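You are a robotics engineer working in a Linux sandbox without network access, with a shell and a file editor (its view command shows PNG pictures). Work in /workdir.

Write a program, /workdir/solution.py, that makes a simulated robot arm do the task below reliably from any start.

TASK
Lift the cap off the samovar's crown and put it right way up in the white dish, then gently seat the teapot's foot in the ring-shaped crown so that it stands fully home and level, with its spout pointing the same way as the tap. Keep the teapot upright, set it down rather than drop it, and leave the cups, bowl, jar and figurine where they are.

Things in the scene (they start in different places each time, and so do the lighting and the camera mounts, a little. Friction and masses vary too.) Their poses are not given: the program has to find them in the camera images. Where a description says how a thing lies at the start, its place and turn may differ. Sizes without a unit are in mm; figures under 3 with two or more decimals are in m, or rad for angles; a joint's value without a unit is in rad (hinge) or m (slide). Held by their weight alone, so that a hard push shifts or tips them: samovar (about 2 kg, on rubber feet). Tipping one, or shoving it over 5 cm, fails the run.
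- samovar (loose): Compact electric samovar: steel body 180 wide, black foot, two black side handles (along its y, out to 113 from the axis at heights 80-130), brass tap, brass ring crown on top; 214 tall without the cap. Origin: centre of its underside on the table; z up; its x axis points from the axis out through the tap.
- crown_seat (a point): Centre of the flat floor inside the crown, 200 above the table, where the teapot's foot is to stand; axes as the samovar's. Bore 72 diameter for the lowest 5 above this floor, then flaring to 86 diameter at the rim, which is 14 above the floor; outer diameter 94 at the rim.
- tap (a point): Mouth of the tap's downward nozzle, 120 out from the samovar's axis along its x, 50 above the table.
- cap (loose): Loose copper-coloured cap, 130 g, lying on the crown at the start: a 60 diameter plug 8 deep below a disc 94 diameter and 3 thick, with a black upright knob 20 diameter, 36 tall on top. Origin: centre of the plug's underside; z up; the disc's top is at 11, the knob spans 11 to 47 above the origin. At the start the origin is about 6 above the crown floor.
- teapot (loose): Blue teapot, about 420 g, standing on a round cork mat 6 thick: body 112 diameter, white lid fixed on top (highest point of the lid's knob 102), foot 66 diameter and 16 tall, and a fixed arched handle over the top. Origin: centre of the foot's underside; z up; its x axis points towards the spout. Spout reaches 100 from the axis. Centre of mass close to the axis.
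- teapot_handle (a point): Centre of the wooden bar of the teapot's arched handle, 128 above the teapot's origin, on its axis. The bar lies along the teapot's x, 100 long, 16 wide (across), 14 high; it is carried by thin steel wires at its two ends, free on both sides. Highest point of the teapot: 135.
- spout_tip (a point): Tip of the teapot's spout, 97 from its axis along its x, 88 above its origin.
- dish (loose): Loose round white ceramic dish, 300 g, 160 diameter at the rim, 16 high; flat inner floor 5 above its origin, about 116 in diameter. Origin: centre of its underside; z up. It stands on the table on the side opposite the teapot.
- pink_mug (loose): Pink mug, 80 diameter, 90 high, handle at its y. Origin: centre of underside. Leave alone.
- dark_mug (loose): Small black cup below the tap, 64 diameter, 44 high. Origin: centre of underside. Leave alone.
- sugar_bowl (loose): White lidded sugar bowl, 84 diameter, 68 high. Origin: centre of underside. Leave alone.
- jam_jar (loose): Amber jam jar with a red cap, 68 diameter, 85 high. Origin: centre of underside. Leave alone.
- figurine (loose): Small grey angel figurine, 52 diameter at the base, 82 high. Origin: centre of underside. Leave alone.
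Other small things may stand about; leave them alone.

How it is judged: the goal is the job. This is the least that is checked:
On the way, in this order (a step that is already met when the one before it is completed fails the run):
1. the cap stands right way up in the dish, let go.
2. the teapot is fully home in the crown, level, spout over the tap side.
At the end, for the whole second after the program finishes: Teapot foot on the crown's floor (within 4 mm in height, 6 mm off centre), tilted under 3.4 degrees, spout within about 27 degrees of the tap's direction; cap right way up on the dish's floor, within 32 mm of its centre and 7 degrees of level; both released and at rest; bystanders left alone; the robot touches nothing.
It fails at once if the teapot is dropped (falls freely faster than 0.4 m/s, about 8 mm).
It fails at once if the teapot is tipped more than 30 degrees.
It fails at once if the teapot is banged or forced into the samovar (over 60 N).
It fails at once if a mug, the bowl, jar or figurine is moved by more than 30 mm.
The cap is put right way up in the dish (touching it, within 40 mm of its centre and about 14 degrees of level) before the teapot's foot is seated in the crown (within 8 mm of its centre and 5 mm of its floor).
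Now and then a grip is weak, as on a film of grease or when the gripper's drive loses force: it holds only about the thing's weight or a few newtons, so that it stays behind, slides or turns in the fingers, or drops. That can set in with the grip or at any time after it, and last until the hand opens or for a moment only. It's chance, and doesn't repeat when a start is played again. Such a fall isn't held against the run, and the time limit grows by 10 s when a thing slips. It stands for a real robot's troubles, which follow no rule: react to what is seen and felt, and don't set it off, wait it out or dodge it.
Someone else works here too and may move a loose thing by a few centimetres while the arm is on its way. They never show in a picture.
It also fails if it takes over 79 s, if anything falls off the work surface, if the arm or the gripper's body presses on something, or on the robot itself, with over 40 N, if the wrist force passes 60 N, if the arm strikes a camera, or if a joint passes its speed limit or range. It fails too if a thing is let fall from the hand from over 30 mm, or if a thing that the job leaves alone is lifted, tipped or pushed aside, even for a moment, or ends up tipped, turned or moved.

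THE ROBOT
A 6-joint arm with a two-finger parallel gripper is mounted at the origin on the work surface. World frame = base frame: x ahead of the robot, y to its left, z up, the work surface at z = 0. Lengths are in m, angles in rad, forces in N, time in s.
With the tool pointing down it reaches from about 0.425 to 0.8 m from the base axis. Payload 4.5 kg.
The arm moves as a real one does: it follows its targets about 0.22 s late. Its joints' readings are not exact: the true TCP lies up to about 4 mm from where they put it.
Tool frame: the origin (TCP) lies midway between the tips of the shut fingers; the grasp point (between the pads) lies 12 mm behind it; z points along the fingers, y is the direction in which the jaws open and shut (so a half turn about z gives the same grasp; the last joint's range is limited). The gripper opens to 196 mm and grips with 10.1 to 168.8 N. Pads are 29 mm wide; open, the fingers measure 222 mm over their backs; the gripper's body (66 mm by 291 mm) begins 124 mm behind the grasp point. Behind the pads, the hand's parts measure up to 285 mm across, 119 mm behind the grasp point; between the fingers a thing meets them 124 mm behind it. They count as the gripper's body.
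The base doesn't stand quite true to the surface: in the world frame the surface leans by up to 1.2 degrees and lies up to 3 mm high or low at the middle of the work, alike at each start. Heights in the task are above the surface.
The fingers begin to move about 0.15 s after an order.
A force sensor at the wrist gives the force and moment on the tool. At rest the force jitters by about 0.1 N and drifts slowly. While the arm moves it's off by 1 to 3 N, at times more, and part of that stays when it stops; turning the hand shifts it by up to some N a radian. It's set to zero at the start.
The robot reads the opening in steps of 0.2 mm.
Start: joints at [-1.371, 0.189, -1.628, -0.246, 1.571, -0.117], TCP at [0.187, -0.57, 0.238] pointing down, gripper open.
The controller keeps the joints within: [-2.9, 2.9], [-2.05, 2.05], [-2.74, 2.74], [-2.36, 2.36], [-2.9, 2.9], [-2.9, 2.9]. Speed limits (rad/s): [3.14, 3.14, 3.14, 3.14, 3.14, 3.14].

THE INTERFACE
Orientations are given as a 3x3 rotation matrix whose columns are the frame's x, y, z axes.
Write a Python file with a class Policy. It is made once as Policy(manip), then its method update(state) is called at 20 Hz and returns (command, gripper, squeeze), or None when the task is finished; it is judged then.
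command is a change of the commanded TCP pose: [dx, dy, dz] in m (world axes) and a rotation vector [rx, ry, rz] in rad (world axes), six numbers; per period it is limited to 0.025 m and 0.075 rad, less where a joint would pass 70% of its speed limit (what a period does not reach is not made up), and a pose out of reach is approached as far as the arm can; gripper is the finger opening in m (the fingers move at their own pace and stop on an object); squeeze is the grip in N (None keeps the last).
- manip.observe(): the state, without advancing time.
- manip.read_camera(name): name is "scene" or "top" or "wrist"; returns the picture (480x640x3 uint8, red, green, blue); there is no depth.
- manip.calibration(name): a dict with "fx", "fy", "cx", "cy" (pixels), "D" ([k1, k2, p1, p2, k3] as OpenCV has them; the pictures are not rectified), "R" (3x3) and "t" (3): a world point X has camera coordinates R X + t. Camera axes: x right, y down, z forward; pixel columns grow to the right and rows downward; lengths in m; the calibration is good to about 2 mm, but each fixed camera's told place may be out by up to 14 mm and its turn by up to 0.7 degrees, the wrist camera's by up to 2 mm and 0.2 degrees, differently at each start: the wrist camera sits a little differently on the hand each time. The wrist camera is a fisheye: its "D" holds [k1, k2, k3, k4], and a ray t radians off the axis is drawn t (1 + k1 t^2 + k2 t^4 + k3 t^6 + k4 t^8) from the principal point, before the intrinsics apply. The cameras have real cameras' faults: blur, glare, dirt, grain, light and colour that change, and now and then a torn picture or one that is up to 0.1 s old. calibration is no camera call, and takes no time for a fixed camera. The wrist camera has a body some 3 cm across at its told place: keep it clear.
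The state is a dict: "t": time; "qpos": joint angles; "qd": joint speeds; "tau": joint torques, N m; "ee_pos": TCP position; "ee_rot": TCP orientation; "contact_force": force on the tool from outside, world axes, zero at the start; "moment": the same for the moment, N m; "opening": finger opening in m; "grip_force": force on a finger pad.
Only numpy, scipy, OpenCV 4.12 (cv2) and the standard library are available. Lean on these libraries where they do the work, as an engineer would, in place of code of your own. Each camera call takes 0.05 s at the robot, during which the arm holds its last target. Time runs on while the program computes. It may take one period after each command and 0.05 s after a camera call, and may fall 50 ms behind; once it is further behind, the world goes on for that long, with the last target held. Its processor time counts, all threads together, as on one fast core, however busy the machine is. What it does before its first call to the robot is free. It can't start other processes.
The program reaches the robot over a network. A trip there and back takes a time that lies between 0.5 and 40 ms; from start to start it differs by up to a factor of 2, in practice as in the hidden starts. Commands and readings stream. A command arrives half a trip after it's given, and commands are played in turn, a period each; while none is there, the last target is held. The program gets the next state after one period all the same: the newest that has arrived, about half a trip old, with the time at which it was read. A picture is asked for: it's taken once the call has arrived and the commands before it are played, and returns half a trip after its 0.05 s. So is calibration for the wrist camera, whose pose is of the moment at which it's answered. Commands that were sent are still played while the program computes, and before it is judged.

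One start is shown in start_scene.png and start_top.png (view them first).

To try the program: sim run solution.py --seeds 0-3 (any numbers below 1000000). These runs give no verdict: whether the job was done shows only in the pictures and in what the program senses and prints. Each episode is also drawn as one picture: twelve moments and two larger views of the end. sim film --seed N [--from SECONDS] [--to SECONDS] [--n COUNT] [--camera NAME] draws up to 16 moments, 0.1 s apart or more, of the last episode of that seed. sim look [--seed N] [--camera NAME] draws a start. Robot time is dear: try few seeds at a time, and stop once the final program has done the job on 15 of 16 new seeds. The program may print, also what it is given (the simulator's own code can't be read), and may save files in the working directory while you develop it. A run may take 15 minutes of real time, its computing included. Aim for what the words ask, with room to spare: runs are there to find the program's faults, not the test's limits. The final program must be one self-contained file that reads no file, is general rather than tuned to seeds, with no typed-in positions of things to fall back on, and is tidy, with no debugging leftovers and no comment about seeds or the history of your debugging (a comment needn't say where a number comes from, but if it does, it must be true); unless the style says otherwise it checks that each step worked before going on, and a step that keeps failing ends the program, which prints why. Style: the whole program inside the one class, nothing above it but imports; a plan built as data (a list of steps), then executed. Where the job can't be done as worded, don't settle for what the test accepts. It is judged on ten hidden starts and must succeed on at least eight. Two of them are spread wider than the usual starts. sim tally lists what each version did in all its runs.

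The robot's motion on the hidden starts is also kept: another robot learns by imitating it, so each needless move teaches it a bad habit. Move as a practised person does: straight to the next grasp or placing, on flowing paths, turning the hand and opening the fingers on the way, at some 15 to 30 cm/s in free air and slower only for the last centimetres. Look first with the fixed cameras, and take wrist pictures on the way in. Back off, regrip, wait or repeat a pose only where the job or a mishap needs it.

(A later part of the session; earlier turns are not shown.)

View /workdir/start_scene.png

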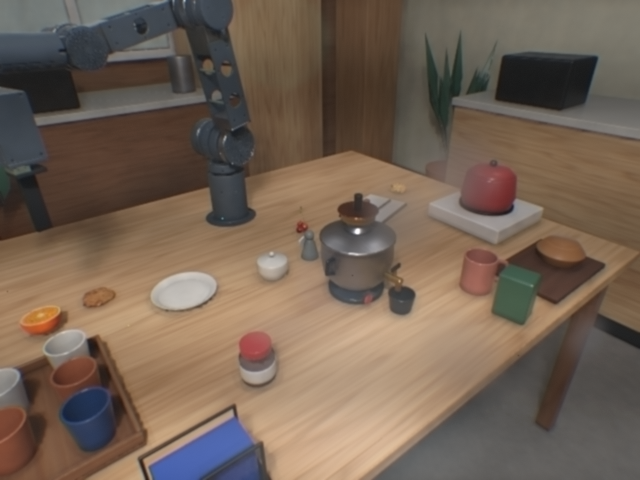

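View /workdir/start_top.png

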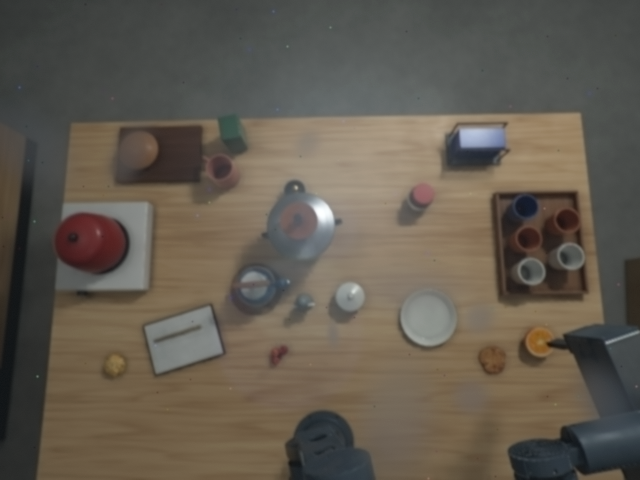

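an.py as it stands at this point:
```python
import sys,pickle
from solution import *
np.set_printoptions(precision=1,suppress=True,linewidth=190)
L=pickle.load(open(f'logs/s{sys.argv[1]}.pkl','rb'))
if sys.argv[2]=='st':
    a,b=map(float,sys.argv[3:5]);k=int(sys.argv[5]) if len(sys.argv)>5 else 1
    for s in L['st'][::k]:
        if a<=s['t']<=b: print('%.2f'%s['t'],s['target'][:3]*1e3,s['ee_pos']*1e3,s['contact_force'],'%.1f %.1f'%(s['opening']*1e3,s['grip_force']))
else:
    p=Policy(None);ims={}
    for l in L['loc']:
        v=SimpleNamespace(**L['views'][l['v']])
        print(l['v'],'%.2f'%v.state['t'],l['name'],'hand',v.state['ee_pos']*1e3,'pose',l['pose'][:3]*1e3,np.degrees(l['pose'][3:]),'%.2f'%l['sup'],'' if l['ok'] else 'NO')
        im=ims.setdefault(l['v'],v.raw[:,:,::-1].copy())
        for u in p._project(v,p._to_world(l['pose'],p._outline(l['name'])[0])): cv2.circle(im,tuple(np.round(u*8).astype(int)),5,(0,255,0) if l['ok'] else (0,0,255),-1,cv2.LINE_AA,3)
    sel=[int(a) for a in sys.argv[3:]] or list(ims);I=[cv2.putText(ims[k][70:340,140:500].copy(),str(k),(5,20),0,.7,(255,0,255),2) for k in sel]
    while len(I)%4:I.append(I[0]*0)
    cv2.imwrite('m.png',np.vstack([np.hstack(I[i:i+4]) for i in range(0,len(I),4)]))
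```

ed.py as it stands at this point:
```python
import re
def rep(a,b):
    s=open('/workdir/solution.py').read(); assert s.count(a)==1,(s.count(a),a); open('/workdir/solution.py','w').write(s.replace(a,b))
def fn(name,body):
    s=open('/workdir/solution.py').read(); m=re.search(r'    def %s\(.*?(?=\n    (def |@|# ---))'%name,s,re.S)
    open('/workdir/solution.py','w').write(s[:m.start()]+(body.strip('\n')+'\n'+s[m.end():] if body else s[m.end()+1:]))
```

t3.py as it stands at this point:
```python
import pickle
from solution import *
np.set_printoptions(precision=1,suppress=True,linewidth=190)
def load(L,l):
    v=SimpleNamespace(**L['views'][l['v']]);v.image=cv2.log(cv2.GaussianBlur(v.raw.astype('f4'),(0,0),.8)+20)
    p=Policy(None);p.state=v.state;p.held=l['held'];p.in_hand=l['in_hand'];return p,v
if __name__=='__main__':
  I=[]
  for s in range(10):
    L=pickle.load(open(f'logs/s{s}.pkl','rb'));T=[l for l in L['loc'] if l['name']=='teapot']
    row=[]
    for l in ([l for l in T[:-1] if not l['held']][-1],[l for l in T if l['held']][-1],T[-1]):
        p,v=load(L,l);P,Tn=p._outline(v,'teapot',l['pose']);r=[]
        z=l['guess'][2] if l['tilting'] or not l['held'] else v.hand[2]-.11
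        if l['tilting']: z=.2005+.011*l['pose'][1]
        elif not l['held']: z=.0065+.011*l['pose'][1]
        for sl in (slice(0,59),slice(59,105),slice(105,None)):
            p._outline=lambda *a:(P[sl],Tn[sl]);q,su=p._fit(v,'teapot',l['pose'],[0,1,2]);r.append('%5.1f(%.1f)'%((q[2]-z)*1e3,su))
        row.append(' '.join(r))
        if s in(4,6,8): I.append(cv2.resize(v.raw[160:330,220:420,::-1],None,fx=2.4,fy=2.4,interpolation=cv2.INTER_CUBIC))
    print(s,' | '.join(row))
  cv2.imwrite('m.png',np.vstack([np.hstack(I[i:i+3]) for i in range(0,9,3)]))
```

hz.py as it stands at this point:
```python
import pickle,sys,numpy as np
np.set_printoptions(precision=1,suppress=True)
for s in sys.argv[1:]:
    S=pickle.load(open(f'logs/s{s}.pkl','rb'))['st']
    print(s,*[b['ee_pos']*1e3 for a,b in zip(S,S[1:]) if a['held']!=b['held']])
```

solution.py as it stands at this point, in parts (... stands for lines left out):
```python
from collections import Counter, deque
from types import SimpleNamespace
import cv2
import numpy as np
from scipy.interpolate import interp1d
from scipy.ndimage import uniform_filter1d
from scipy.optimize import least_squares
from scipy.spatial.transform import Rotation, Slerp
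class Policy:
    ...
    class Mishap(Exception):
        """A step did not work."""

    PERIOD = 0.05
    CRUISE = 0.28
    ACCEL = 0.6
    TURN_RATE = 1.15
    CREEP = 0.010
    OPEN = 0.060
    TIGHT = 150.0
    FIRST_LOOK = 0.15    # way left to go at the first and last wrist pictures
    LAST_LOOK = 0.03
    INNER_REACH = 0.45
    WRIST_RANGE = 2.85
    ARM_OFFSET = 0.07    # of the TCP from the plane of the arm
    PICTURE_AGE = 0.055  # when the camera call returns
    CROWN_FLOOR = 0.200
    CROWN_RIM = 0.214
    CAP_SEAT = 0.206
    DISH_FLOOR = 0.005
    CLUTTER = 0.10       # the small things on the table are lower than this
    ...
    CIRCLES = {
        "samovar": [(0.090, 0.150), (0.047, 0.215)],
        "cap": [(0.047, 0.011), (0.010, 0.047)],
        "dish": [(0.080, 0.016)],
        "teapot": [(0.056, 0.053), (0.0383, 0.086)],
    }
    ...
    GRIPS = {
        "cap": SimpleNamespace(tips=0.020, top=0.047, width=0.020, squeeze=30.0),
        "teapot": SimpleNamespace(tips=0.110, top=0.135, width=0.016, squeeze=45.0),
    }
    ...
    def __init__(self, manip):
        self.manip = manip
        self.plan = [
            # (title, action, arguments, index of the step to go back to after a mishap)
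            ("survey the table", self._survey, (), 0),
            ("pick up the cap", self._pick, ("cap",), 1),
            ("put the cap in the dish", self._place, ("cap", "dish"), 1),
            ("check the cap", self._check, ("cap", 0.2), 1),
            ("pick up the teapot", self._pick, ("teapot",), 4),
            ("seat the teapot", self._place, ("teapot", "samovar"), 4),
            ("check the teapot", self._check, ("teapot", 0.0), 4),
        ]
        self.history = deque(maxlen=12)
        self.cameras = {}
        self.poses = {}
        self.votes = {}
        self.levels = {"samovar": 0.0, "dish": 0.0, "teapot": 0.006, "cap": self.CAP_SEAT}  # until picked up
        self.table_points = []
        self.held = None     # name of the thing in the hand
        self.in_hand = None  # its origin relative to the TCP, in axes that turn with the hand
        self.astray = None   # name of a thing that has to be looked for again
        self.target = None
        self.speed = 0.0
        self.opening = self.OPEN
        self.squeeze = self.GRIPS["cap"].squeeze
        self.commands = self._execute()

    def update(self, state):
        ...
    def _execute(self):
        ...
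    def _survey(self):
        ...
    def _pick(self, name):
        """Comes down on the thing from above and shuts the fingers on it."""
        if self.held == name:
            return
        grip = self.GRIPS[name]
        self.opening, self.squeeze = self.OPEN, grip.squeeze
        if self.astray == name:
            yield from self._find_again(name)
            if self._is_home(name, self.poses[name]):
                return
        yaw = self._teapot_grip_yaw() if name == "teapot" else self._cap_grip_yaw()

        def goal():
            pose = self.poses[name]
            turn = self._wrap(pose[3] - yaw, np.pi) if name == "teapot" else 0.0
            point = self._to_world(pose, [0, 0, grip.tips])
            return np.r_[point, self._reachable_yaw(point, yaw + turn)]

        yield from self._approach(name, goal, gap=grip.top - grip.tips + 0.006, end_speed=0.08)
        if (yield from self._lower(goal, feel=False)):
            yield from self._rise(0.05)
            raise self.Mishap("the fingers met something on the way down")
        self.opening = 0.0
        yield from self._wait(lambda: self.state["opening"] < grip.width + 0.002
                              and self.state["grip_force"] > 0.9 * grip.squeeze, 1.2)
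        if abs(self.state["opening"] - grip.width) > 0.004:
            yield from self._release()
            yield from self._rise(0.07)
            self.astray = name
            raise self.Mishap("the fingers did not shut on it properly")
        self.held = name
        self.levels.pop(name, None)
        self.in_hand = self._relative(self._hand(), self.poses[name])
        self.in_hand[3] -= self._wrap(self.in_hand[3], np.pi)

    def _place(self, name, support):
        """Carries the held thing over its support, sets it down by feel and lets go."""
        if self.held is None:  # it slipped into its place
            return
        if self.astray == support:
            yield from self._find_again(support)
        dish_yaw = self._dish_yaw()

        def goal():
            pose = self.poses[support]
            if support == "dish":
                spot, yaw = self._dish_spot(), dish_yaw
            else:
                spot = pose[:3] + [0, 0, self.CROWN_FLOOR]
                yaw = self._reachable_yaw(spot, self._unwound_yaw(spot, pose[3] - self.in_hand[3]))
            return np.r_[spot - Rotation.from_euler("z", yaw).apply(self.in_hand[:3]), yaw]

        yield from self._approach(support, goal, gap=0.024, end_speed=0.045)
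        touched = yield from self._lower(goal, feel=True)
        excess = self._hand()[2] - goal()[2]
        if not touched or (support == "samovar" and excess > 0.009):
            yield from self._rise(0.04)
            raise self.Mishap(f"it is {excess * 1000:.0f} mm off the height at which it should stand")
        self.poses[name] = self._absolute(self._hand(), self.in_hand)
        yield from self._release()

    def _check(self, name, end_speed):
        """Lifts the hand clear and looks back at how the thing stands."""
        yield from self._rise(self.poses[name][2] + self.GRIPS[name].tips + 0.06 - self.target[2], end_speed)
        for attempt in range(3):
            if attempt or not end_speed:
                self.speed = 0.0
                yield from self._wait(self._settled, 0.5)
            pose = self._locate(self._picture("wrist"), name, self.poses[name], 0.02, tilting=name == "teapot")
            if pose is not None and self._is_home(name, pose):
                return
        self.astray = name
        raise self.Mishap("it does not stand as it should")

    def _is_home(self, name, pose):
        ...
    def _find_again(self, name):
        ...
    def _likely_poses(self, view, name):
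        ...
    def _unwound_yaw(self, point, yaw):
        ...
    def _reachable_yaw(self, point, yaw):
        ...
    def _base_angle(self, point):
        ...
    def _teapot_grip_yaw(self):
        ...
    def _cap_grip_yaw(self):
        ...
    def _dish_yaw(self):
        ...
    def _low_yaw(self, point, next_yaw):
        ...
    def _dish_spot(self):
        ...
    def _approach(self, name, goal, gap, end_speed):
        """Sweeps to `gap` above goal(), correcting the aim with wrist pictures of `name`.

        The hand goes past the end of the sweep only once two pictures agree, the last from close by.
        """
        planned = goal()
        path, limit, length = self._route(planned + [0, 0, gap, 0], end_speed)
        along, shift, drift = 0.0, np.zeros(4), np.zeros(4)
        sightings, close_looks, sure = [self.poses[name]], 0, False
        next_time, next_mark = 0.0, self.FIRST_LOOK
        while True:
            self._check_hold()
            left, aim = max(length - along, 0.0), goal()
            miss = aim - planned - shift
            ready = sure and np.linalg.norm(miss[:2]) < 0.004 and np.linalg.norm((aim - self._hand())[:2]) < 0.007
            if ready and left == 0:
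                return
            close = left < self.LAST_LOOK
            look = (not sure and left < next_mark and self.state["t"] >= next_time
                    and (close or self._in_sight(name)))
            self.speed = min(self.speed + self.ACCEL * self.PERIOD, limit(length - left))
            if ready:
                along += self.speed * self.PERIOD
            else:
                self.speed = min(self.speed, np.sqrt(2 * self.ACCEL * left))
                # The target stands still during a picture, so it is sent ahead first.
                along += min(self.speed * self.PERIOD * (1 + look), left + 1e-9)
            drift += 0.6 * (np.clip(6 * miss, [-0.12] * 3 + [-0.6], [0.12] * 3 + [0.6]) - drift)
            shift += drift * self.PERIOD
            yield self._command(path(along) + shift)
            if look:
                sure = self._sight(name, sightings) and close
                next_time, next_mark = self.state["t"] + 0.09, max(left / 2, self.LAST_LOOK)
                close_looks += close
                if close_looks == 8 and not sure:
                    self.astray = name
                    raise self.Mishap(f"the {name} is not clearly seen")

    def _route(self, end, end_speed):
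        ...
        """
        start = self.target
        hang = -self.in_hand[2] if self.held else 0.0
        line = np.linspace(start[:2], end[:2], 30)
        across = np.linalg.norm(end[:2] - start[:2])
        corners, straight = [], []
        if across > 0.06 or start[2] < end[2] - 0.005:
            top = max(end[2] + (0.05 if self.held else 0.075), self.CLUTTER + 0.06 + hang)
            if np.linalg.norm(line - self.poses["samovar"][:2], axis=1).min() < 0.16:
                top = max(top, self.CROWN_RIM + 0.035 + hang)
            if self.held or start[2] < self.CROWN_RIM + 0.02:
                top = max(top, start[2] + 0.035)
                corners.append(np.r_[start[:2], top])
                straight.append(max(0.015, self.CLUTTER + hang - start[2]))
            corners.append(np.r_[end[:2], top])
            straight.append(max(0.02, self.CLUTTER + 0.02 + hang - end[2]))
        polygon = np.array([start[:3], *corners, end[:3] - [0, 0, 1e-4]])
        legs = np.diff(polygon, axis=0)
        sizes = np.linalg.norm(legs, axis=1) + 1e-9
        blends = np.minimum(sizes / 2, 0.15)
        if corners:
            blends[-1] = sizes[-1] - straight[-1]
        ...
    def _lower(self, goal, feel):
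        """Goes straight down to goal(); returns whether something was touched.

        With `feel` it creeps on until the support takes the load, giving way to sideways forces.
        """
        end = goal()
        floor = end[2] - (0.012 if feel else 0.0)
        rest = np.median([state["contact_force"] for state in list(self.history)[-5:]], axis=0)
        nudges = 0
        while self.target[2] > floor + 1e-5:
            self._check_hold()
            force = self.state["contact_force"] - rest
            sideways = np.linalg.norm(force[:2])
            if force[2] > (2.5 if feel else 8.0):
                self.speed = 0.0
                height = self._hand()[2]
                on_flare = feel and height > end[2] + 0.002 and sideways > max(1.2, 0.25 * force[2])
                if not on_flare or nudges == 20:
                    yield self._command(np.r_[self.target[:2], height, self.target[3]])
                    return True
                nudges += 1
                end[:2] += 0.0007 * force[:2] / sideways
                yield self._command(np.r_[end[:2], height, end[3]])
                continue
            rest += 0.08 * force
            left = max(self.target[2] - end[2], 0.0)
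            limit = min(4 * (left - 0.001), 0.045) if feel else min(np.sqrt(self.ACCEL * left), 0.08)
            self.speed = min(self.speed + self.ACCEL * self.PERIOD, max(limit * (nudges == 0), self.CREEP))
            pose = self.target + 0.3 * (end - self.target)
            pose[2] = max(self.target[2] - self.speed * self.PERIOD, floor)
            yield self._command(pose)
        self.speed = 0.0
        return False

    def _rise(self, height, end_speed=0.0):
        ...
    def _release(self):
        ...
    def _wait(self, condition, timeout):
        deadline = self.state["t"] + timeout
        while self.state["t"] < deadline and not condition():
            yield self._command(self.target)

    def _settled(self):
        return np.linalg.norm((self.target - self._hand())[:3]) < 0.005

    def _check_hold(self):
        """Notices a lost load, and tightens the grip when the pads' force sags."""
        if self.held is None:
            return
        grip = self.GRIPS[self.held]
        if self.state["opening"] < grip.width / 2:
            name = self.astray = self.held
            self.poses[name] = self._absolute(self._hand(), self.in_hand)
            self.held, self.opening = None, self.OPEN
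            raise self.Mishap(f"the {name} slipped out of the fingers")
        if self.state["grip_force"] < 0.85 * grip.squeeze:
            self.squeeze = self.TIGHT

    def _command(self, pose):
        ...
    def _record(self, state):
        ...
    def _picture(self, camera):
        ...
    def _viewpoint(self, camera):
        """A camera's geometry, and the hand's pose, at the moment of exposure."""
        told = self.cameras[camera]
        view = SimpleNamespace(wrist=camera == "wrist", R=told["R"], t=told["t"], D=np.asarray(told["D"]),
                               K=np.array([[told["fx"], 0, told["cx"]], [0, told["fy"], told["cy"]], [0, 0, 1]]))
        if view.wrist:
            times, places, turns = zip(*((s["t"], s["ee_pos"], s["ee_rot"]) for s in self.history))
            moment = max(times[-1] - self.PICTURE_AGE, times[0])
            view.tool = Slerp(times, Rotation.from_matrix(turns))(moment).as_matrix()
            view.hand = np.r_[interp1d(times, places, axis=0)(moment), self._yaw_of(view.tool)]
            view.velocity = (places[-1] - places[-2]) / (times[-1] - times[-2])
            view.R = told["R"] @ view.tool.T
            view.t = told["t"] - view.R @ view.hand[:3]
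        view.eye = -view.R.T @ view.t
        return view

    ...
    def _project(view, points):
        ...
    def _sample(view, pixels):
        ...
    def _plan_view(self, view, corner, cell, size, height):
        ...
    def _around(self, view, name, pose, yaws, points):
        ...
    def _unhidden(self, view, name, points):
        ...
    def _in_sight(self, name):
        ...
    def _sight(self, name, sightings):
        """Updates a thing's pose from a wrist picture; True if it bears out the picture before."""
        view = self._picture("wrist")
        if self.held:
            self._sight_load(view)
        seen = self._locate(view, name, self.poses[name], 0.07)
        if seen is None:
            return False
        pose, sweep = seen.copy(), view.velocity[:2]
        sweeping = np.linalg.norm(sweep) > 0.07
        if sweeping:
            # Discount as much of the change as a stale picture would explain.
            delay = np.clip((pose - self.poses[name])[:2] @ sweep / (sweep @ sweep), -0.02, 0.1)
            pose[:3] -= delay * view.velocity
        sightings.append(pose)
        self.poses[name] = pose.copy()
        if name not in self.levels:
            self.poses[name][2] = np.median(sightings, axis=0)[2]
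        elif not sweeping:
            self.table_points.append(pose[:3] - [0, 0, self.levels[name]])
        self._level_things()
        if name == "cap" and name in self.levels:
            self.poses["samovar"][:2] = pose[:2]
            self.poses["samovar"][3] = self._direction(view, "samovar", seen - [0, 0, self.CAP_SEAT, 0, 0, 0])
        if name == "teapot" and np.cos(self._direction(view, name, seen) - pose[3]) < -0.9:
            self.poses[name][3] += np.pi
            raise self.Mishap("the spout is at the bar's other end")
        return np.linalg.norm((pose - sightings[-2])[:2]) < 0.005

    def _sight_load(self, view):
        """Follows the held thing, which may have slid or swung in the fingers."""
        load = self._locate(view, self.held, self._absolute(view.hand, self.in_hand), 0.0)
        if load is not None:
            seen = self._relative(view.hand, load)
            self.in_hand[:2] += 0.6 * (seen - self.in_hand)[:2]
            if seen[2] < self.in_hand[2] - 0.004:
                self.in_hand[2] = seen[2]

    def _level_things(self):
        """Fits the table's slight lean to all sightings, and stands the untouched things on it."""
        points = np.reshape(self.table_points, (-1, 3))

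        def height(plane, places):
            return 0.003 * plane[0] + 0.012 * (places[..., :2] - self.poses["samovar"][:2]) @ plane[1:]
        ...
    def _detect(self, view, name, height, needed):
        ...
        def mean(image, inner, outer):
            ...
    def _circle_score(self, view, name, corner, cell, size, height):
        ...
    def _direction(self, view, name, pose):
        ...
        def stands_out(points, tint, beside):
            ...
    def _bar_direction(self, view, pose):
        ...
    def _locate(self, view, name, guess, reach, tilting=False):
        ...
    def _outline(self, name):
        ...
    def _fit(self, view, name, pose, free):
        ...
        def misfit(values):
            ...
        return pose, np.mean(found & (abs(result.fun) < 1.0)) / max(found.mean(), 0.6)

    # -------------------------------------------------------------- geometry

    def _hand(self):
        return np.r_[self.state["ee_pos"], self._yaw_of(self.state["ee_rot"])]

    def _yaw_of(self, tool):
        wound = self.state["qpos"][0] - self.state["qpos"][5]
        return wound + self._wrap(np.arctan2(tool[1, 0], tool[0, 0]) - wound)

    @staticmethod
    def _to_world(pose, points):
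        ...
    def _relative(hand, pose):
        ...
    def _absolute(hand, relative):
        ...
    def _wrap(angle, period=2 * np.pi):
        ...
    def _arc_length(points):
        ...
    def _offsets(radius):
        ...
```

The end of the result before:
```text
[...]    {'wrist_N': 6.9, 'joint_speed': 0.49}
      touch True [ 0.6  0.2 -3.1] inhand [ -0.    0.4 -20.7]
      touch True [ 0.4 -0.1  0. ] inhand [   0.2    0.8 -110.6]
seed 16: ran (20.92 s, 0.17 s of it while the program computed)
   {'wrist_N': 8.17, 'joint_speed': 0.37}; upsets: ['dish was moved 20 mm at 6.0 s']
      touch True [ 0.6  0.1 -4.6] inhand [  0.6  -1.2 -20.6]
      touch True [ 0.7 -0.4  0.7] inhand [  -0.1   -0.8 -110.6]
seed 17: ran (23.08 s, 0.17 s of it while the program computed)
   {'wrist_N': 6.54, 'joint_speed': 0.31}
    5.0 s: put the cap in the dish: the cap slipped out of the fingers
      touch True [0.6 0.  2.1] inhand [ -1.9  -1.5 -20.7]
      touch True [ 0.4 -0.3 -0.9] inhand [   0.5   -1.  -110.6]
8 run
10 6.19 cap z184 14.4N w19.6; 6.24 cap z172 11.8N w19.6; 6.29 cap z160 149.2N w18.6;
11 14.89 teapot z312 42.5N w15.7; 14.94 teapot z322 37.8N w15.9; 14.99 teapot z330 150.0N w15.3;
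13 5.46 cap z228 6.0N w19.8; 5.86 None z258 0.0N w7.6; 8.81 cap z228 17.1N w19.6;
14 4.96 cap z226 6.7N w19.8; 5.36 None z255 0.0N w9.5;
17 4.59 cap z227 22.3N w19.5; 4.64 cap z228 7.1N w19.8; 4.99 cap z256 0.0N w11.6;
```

```bash
cd /workdir; python3 an.py 14 v > o.txt; head -32 o.txt; python3 an.py 14 st 22.3 23.9 3; python3 hz.py 13 14;  python3 an.py 14 v $(awk '$3=="teapot"{print $1}' o.txt | sed -n 3,10p) >/dev/null
```

View /workdir/m.png

```text
1 3.24 cap hand [629.2 -71.2 296.9] pose [645.1 -69.4 198.4] [-16.   0.   0.] 0.72 
2 3.48 cap hand [636.7 -65.4 272.3] pose [638.9 -77.2 206. ] [-16.   0.   0.] 0.79 
3 3.71 cap hand [640.1 -68.9 261. ] pose [638.9 -77.1 203.7] [-16.   0.   0.] 0.85 
4 5.94 cap hand [628.4  -6.2 267. ] pose [637.4 -71.5 206.7] [-77.   0.   0.] 0.81 
5 6.08 cap hand [628.2  -5.9 267. ] pose [637.3 -71.6 206.6] [-77.   0.   0.] 0.86 
6 6.65 cap hand [634.  -42.6 303.9] pose [637.5 -72.4 212.2] [-77.   0.   0.] 0.56 
7 6.93 cap hand [637.2 -67.  299.7] pose [638.  -74.3 214.3] [-77.   0.   0.] 0.60 
8 7.17 cap hand [637.6 -71.6 276.4] pose [638.4 -74.4 212.3] [-77.   0.   0.] 0.63 
9 10.65 cap hand [568.4 403.4 150.4] pose [566.3 404.8 136.4] [-81.9   0.    0. ] 0.91 
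9 10.65 dish hand [568.4 403.4 150.4] pose [573.4 392.6   5. ] [0. 0. 0.] 1.00 
10 10.98 cap hand [570.6 399.8 103.4] pose [566.9 405.4  81.2] [-81.9   0.    0. ] 0.93 
10 10.98 dish hand [570.6 399.8 103.4] pose [573.1 392.    4.8] [0. 0. 0.] 0.96 
11 11.21 cap hand [573.8 393.2  84.2] pose [570.6 397.9  60.3] [-81.9   0.    0. ] 0.98 
11 11.21 dish hand [573.8 393.2  84.2] pose [572.8 392.4   5.5] [0. 0. 0.] 0.96 
12 13.34 cap hand [575.  389.   71.3] pose [573.7 393.4   6.9] [-82.   0.   0.] 0.83 
13 16.02 teapot hand [ 436.4 -201.6  219.7] pose [ 406.4 -333.5   19.5] [-173.4    0.     0. ] 0.51 
14 16.35 teapot hand [ 418.6 -280.9  208.7] pose [ 404.8 -340.7   11.8] [-173.9    0.     0. ] 0.54 
15 16.63 teapot hand [ 410.  -321.8  184.4] pose [ 406.8 -338.7   11.1] [-171.1    0.     0. ] 0.58 
16 20.47 teapot hand [ 551.3 -172.9  383.8] pose [ 544.7 -179.8  260.7] [-51.6   0.    0. ] 0.77 
16 20.47 samovar hand [ 551.3 -172.9  383.8] pose [639.6 -79.    4. ] [-16.   0.   0.] 0.69 
17 20.95 teapot hand [ 603.3 -118.3  388.4] pose [ 598.4 -127.4  269. ] [-24.7   0.    0. ] 0.55 
17 20.95 samovar hand [ 603.3 -118.3  388.4] pose [638.6 -78.8   3.1] [-16.   0.   0.] 0.49 NO
18 21.27 teapot hand [630.7 -87.4 379.6] pose [629.8 -93.2 265.3] [-16.7   0.    0. ] 0.48 NO
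18 21.27 samovar hand [630.7 -87.4 379.6] pose [640.1 -78.6  -1.6] [-16.   0.   0.] 0.77 
19 24.51 teapot hand [639.2 -77.2 348.4] pose [641.2 -80.4 238.4] [-16.   0.   0.] 0.73 
19 24.51 samovar hand [639.2 -77.2 348.4] pose [639.  -78.6   2.8] [-16.   0.   0.] 0.85 
20 27.43 teapot hand [637.5 -76.4 349. ] pose [641.1 -79.4 232.5] [-16.   0.   0.] 0.45 NO
20 27.43 samovar hand [637.5 -76.4 349. ] pose [639.1 -78.6   1.1] [-16.   0.   0.] 0.79 
21 30.37 teapot hand [637.6 -76.4 349.3] pose [641.1 -80.  232.8] [-16.   0.   0.] 0.43 NO
21 30.37 samovar hand [637.6 -76.4 349.3] pose [639.1 -78.6   1.5] [-16.   0.   0.] 0.85 
22.43 [639.  -77.1 323.4] [639.  -77.3 326.9] [-0.3  0.4 -5.3] 15.7 44.8
22.57 [639.  -77.1 321.9] [639.  -77.3 325.1] [ 0.2  0.4 -5.2] 15.7 44.8
22.73 [639.  -77.1 320.4] [639.  -77.3 323.5] [ 0.4 -0.  -5.4] 15.7 44.8
22.88 [639.  -77.1 318.9] [639.1 -77.3 322. ] [-0.  -0.7 -6. ] 15.7 45.1
23.02 [639.  -77.1 317.4] [638.9 -77.5 320.4] [ 0.   0.2 -5. ] 15.7 45.0
23.18 [639.  -77.1 315.9] [639.  -77.4 318.9] [-0.   0.3 -5.3] 15.7 45.0
23.32 [639.  -77.1 314.4] [639.  -77.3 317.4] [-0.2 -0.4 -4.9] 15.7 45.0
23.48 [639.  -77.1 312.9] [639.  -77.2 315.9] [-0.2  0.2 -5.1] 15.7 45.0
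23.62 [639.  -77.1 311.4] [639.  -77.2 314.4] [ 0.1  0.2 -5.4] 15.7 45.0
23.77 [639.  -77.1 312.3] [639.  -77.2 312.9] [ 0.1 -0.1 -5.2] 15.7 45.0
13 [639.9  96.5 228.1] [634.3 114.6 257.9] [638.1  98.9 228.3] [542.3 245.   29.2] [ 432.9 -280.5  117.7] [642.7  97.1 312.9]
14 [639.1 -77.2 226. ] [636.2 -56.5 255.2] [638.6 -74.6 232.3] [575.5 389.3  36.8] [ 408.7 -331.3  114.2]
```

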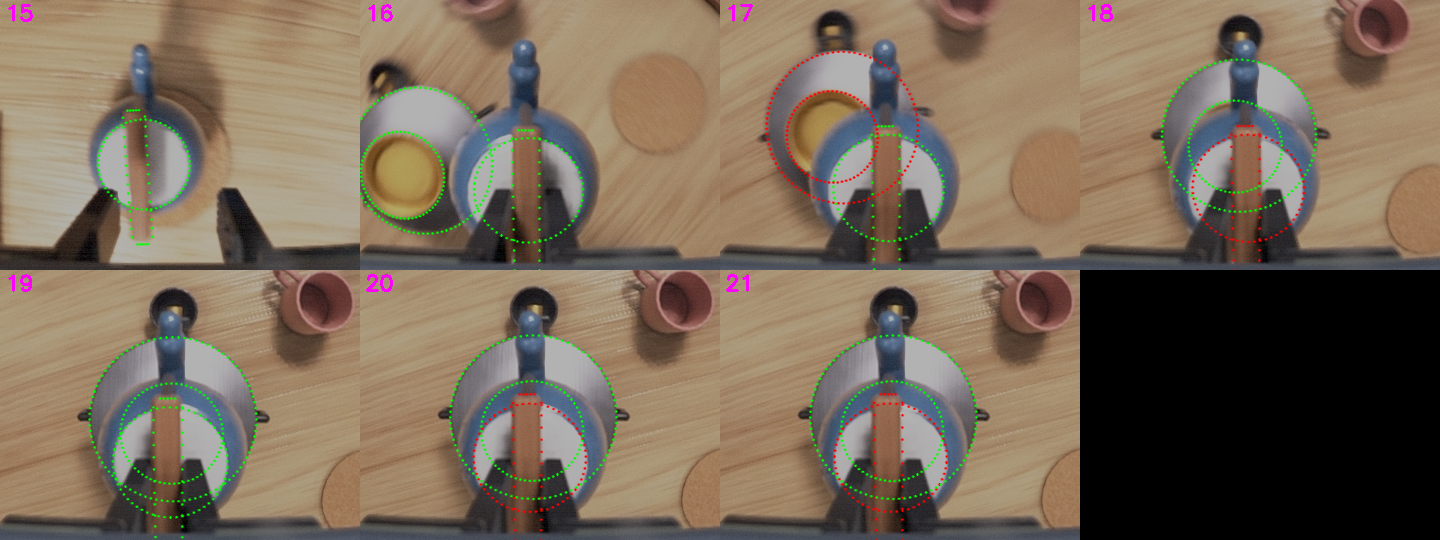

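```bash
cd /workdir; python3 - <<'E'
from ed import *
rep('''    TIGHT = 150.0
''','')
rep('''        if self.state["grip_force"] < 0.85 * grip.squeeze:
            self.squeeze = self.TIGHT
''','')
rep('''        """Notices a lost load, and tightens the grip when the pads' force sags."""
        if self.held is None:
            return
        grip = self.GRIPS[self.held]
        if self.state["opening"] < grip.width / 2:
''','''        if self.held and self.state["opening"] < self.GRIPS[self.held].width / 2:
''')
rep('''    def _check_hold(self''','''    def _weak_at_lift_off(self):
        """Whether the pads' force has sagged while the load is still just over where it stood."""
        if self.held is None or self.lifted_from is None:
            return False
        moved = self._hand() - self.lifted_from
        if np.linalg.norm(moved[:2]) > 0.008:
            self.lifted_from = None
            return False
        return all(self.history[i]["grip_force"] < 0.7 * self.squeeze for i in (-1, -2))

    def _check_hold(self''')
rep('''    def _check(self''','''    def _put_back(self):
        """Sets a weakly held thing down where it stood, for a fresh grip."""
        name, origin = self.held, self.lifted_from
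        height = max(self._hand()[2], (self._hand()[2] + self.target[2]) / 2)
        yield self._command(np.r_[origin[:2], height, origin[3]])
        self.speed = 0.0
        yield from self._lower(origin + [0, 0, 0.004, 0], feel=True, overrun=0.005)
        yield from self._release()
        yield from self._rise(0.04)
        self.astray = name
        raise self.Mishap(f"the grip on the {name} is weak")

    def _check(self''')
rep('''            self._check_hold()
            left, aim''','''            self._check_hold()
            if self._weak_at_lift_off():
                yield from self._put_back()
            left, aim''')
rep('''        self.held = name
''','''        self.held, self.lifted_from = name, self.target.copy()
''')
rep('''        self.astray = None   #''','''        self.lifted_from = None
        self.astray = None   #''')
rep('''            close = left < self.LAST_LOOK
            look = (not sure and left < next_mark and self.state["t"] >= next_time
                    and (close or self._in_sight(name)))
''','''            close = left < self.LAST_LOOK and np.linalg.norm(self._velocity()[:2]) < self.SWEEP
            look = not sure and self.state["t"] >= next_time and (
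                close or (self.LAST_LOOK < left < next_mark and self._in_sight(name)))
''')
rep('max(left / 2, self.LAST_LOOK)','left / 2')
rep('np.linalg.norm(sweep) > 0.07','np.linalg.norm(sweep) > self.SWEEP')
rep('return np.linalg.norm((pose - sightings','return not sweeping and np.linalg.norm((pose - sightings')
rep('''    INNER_REACH = ''','''    SWEEP = 0.06         # sideways speed above which a picture's age matters
    INNER_REACH = ''')
rep('(places[-1] - places[-2]) / (times[-1] - times[-2])','self._velocity()')
rep('''    def _yaw_of(self''','''    def _velocity(self):
        before, now = self.history[-2], self.history[-1]
        return (now["ee_pos"] - before["ee_pos"]) / (now["t"] - before["t"])

    def _yaw_of(self''')
rep('(0.05 if self.held else 0.075)','(0.055 if self.held else 0.08)')
rep('max(0.02, self.CLUTTER + 0.02 + hang - end[2])','max(0.03, self.CLUTTER + 0.02 + hang - end[2])')
fn('_sight_load','''
    def _sight_load(self, view):
        """Follows the held thing, which may have slid or swung in the fingers."""
        tips = self.GRIPS[self.held].tips
        load = self._locate(view, self.held, self._absolute(view.hand, self.in_hand), 0.012)
        if load is not None:
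            seen = self._relative(view.hand, load)
            seen[2] = min(seen[2], -tips)
            self.in_hand[:3] += 0.6 * (seen - self.in_hand)[:3]
''')
fn('_lower','''
    def _lower(self, end, feel, overrun=0.0):
        """Goes straight down to `end`, and up to `overrun` further; returns whether something was touched.

        With `feel` it creeps the last part until the load is taken, and follows the crown's flare inwards.
        """
        end, floor = end.copy(), end[2] - overrun
        rest = np.median([state["contact_force"] for state in list(self.history)[-5:]], axis=0)
        nudges = touches = 0
        while self.target[2] > floor + 1e-5 or (feel and self._hand()[2] > floor + 0.002 and self._velocity()[2] < -0.002):
            self._check_hold()
            force = self.state["contact_force"] - rest
            sideways, height = np.linalg.norm(force[:2]), self._hand()[2]
            if force[2] > (2.5 if feel else 8.0):
                self.speed = 0.0
                if feel and nudges < 20 and height > end[2] + 0.002 and sideways > max(1.5, 0.35 * force[2]):
                    nudges, touches = nudges + 1, 0
                    end[:2] += 0.0007 * force[:2] / sideways
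                else:
                    touches += 1
                yield self._command(np.r_[end[:2], height, end[3]])
                if touches == 3 or not feel:
                    return True
                continue
            touches = 0
            rest += 0.08 * force
            left = max(self.target[2] - end[2], 0.0)
            if feel:
                limit = 0.0 if nudges else min(4 * left, max(self.FEELING, 2 * left - 0.02))
            else:
                limit = min(np.sqrt(self.ACCEL * left), self.NEARING)
            self.speed = min(self.speed + self.ACCEL * self.PERIOD, max(limit, self.CREEP))
            pose = self.target + 0.3 * (end - self.target)
            pose[2] = max(self.target[2] - self.speed * self.PERIOD, floor)
            yield self._command(pose)
        self.speed = 0.0
        return False
''')
rep('''        while self.target[2] > floor + 1e-5 or (feel and self._hand()[2] > floor + 0.002 and self._velocity()[2] < -0.002):
''','''        while self.target[2] > floor + 1e-5:
''')
rep('''    CREEP = 0.010
''','''    NEARING = 0.08
    FEELING = 0.04
    CREEP = 0.011
''')
rep('end_speed=0.08)','end_speed=self.NEARING)')
rep('end_speed=0.045)','end_speed=self.FEELING)')
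rep('self._lower(goal, feel=False)','self._lower(goal(), feel=False)')
rep('self._lower(goal, feel=True)','self._lower(goal(), feel=True, overrun=0.028)')
rep('''        if abs(self.state["opening"] - grip.width) > 0.004:
''','''        if abs(self.state["opening"] - grip.width) > 0.004 or self.state["grip_force"] < 0.7 * grip.squeeze:
''')
rep('''        yield from self._wait(lambda: self.state["opening"] < grip.width + 0.002
                              and self.state["grip_force"] > 0.9 * grip.squeeze, 1.2)
''','''        yield from self._wait(lambda: self.state["opening"] < grip.width + 0.002, 1.2)
        yield from self._wait(lambda: self.state["grip_force"] > 0.9 * grip.squeeze, 0.25)
''')
E
cat > t7.py <<'E'
from t3 import *
import sys
def knob(p,v,q):
    a=np.linspace(0,2*np.pi,12,endpoint=False)
    red=p._around(v,'cap',q,a,[(.004,0,.016),(.004,0,.028),(.004,0,.04),(.028,0,.011)])[...,0]
    return np.nanpercentile(red[:,3],70)-np.nanmin(np.nanmean(red[:,:3],0))
mm=cv2.minMaxLoc;sc=[]
cv2.minMaxLoc=lambda S:(sc.append(mm(S)),sc[-1])[1]
T=[];F=[];D=[]
for s in sys.argv[1:]:
    L=pickle.load(open(f'logs/s{s}.pkl','rb'))
    for l in L['loc']:
        p,v=load(L,l);p.poses=L['poses']
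        if l['name']=='cap' and l['ok'] and not l['held']: T.append(knob(p,v,l['pose']))
        if l['name']=='samovar' and l['ok'] and np.linalg.norm((l['pose'][:2]-v.hand[:2]))>.09: F.append(knob(p,v,l['pose']+[0,0,.206,0,0,0]))
        if l['name']=='cap' and not l['held'] or l['name']=='teapot' and not l['held']:
            g=p._detect(v,'cap',.005,.55)
            if g is not None:
                f=p._fit;b=[];p._fit=lambda *a:(b.append(f(*a)),b[-1])[1]
                q=p._locate(v,'cap',g,.035)
                if q is not None:D.append((np.linalg.norm((g-p.poses['dish'])[:2])<.04,v.hand[2]<.1,sc[-1][1]*100,knob(p,v,q)*100,max(x[1] for x in b)*100))
np.set_printoptions(precision=2)
print(np.sort(T)[:10],np.sort(F));D=np.array(D).astype(int)
print('near',D[(D[:,0]==1)&(D[:,1]==1),2:].tolist());print('far',D[(D[:,0]==1)&(D[:,1]==0),2:].tolist());print('false',D[D[:,0]==0,2:].tolist())
E
python3 t7.py $(seq 0 17) 2>&1 | grep -v Warn
```

```text
[0.29 0.31 0.36 0.41 0.43 0.45 0.48 0.52 0.53 0.56] [-0.12 -0.11 -0.1  -0.07 -0.06 -0.03 -0.01 -0.01 -0.   -0.   -0.   -0.   -0.    0.02  0.06]
near [[61, 41, 67], [77, 104, 72], [68, 80, 76], [71, 91, 75], [72, 107, 69], [74, 100, 89], [78, 105, 60], [75, 42, 87], [74, 76, 71], [74, 81, 81], [77, 90, 79], [76, 67, 88], [71, 66, 84], [78, 85, 86], [77, 61, 86]]
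far [[107, 86, 80], [110, 108, 70], [111, 98, 86], [111, 70, 77], [89, 49, 88], [77, 57, 65], [67, 53, 78], [115, 83, 84], [118, 65, 83]]
false [[60, 2, 59], [55, 46, 58], [68, 53, 62], [72, 12, 62], [59, 1, 53], [57, 43, 61], [70, 76, 57], [65, 31, 61], [62, 5, 63], [61, 1, 61], [63, 30, 55], [64, 21, 65], [65, 11, 59], [65, 62, 53], [68, 4, 54], [61, 4, 56], [59, 3, 63], [62, 67, 59], [62, 39, 57], [68, 47, 58], [66, 13, 64], [57, 82, 70], [61, 58, 55], [65, 62, 53], [58, 70, 53], [64, -10, 64], [73, 54, 58], [58, 12, 53], [57, 36, 53], [57, 7, 51], [72, 107, 64], [63, 77, 51], [65, 48, 56], [61, 54, 56], [56, 58, 59], [67, 81, 57], [61, 82, 54], [55, 33, 56], [58, 57, 58], [58, 59, 54], [55, 27, 53], [68, 49, 56], [61, 34, 60], [59, 28, 55], [67, 50, 52], [66, 5, 60], [66, 34, 52], [68, 40, 55], [61, 41, 51], [57, 54, 60], [60, 0, 59], [70, 29, 61], [56, 50, 60], [62, 46, 63], [56, 50, 64], [57, 70, 61], [56, 68, 63], [73, 60, 60], [65, 7, 63], [55, 4, 63], [74, 12, 52]]
```

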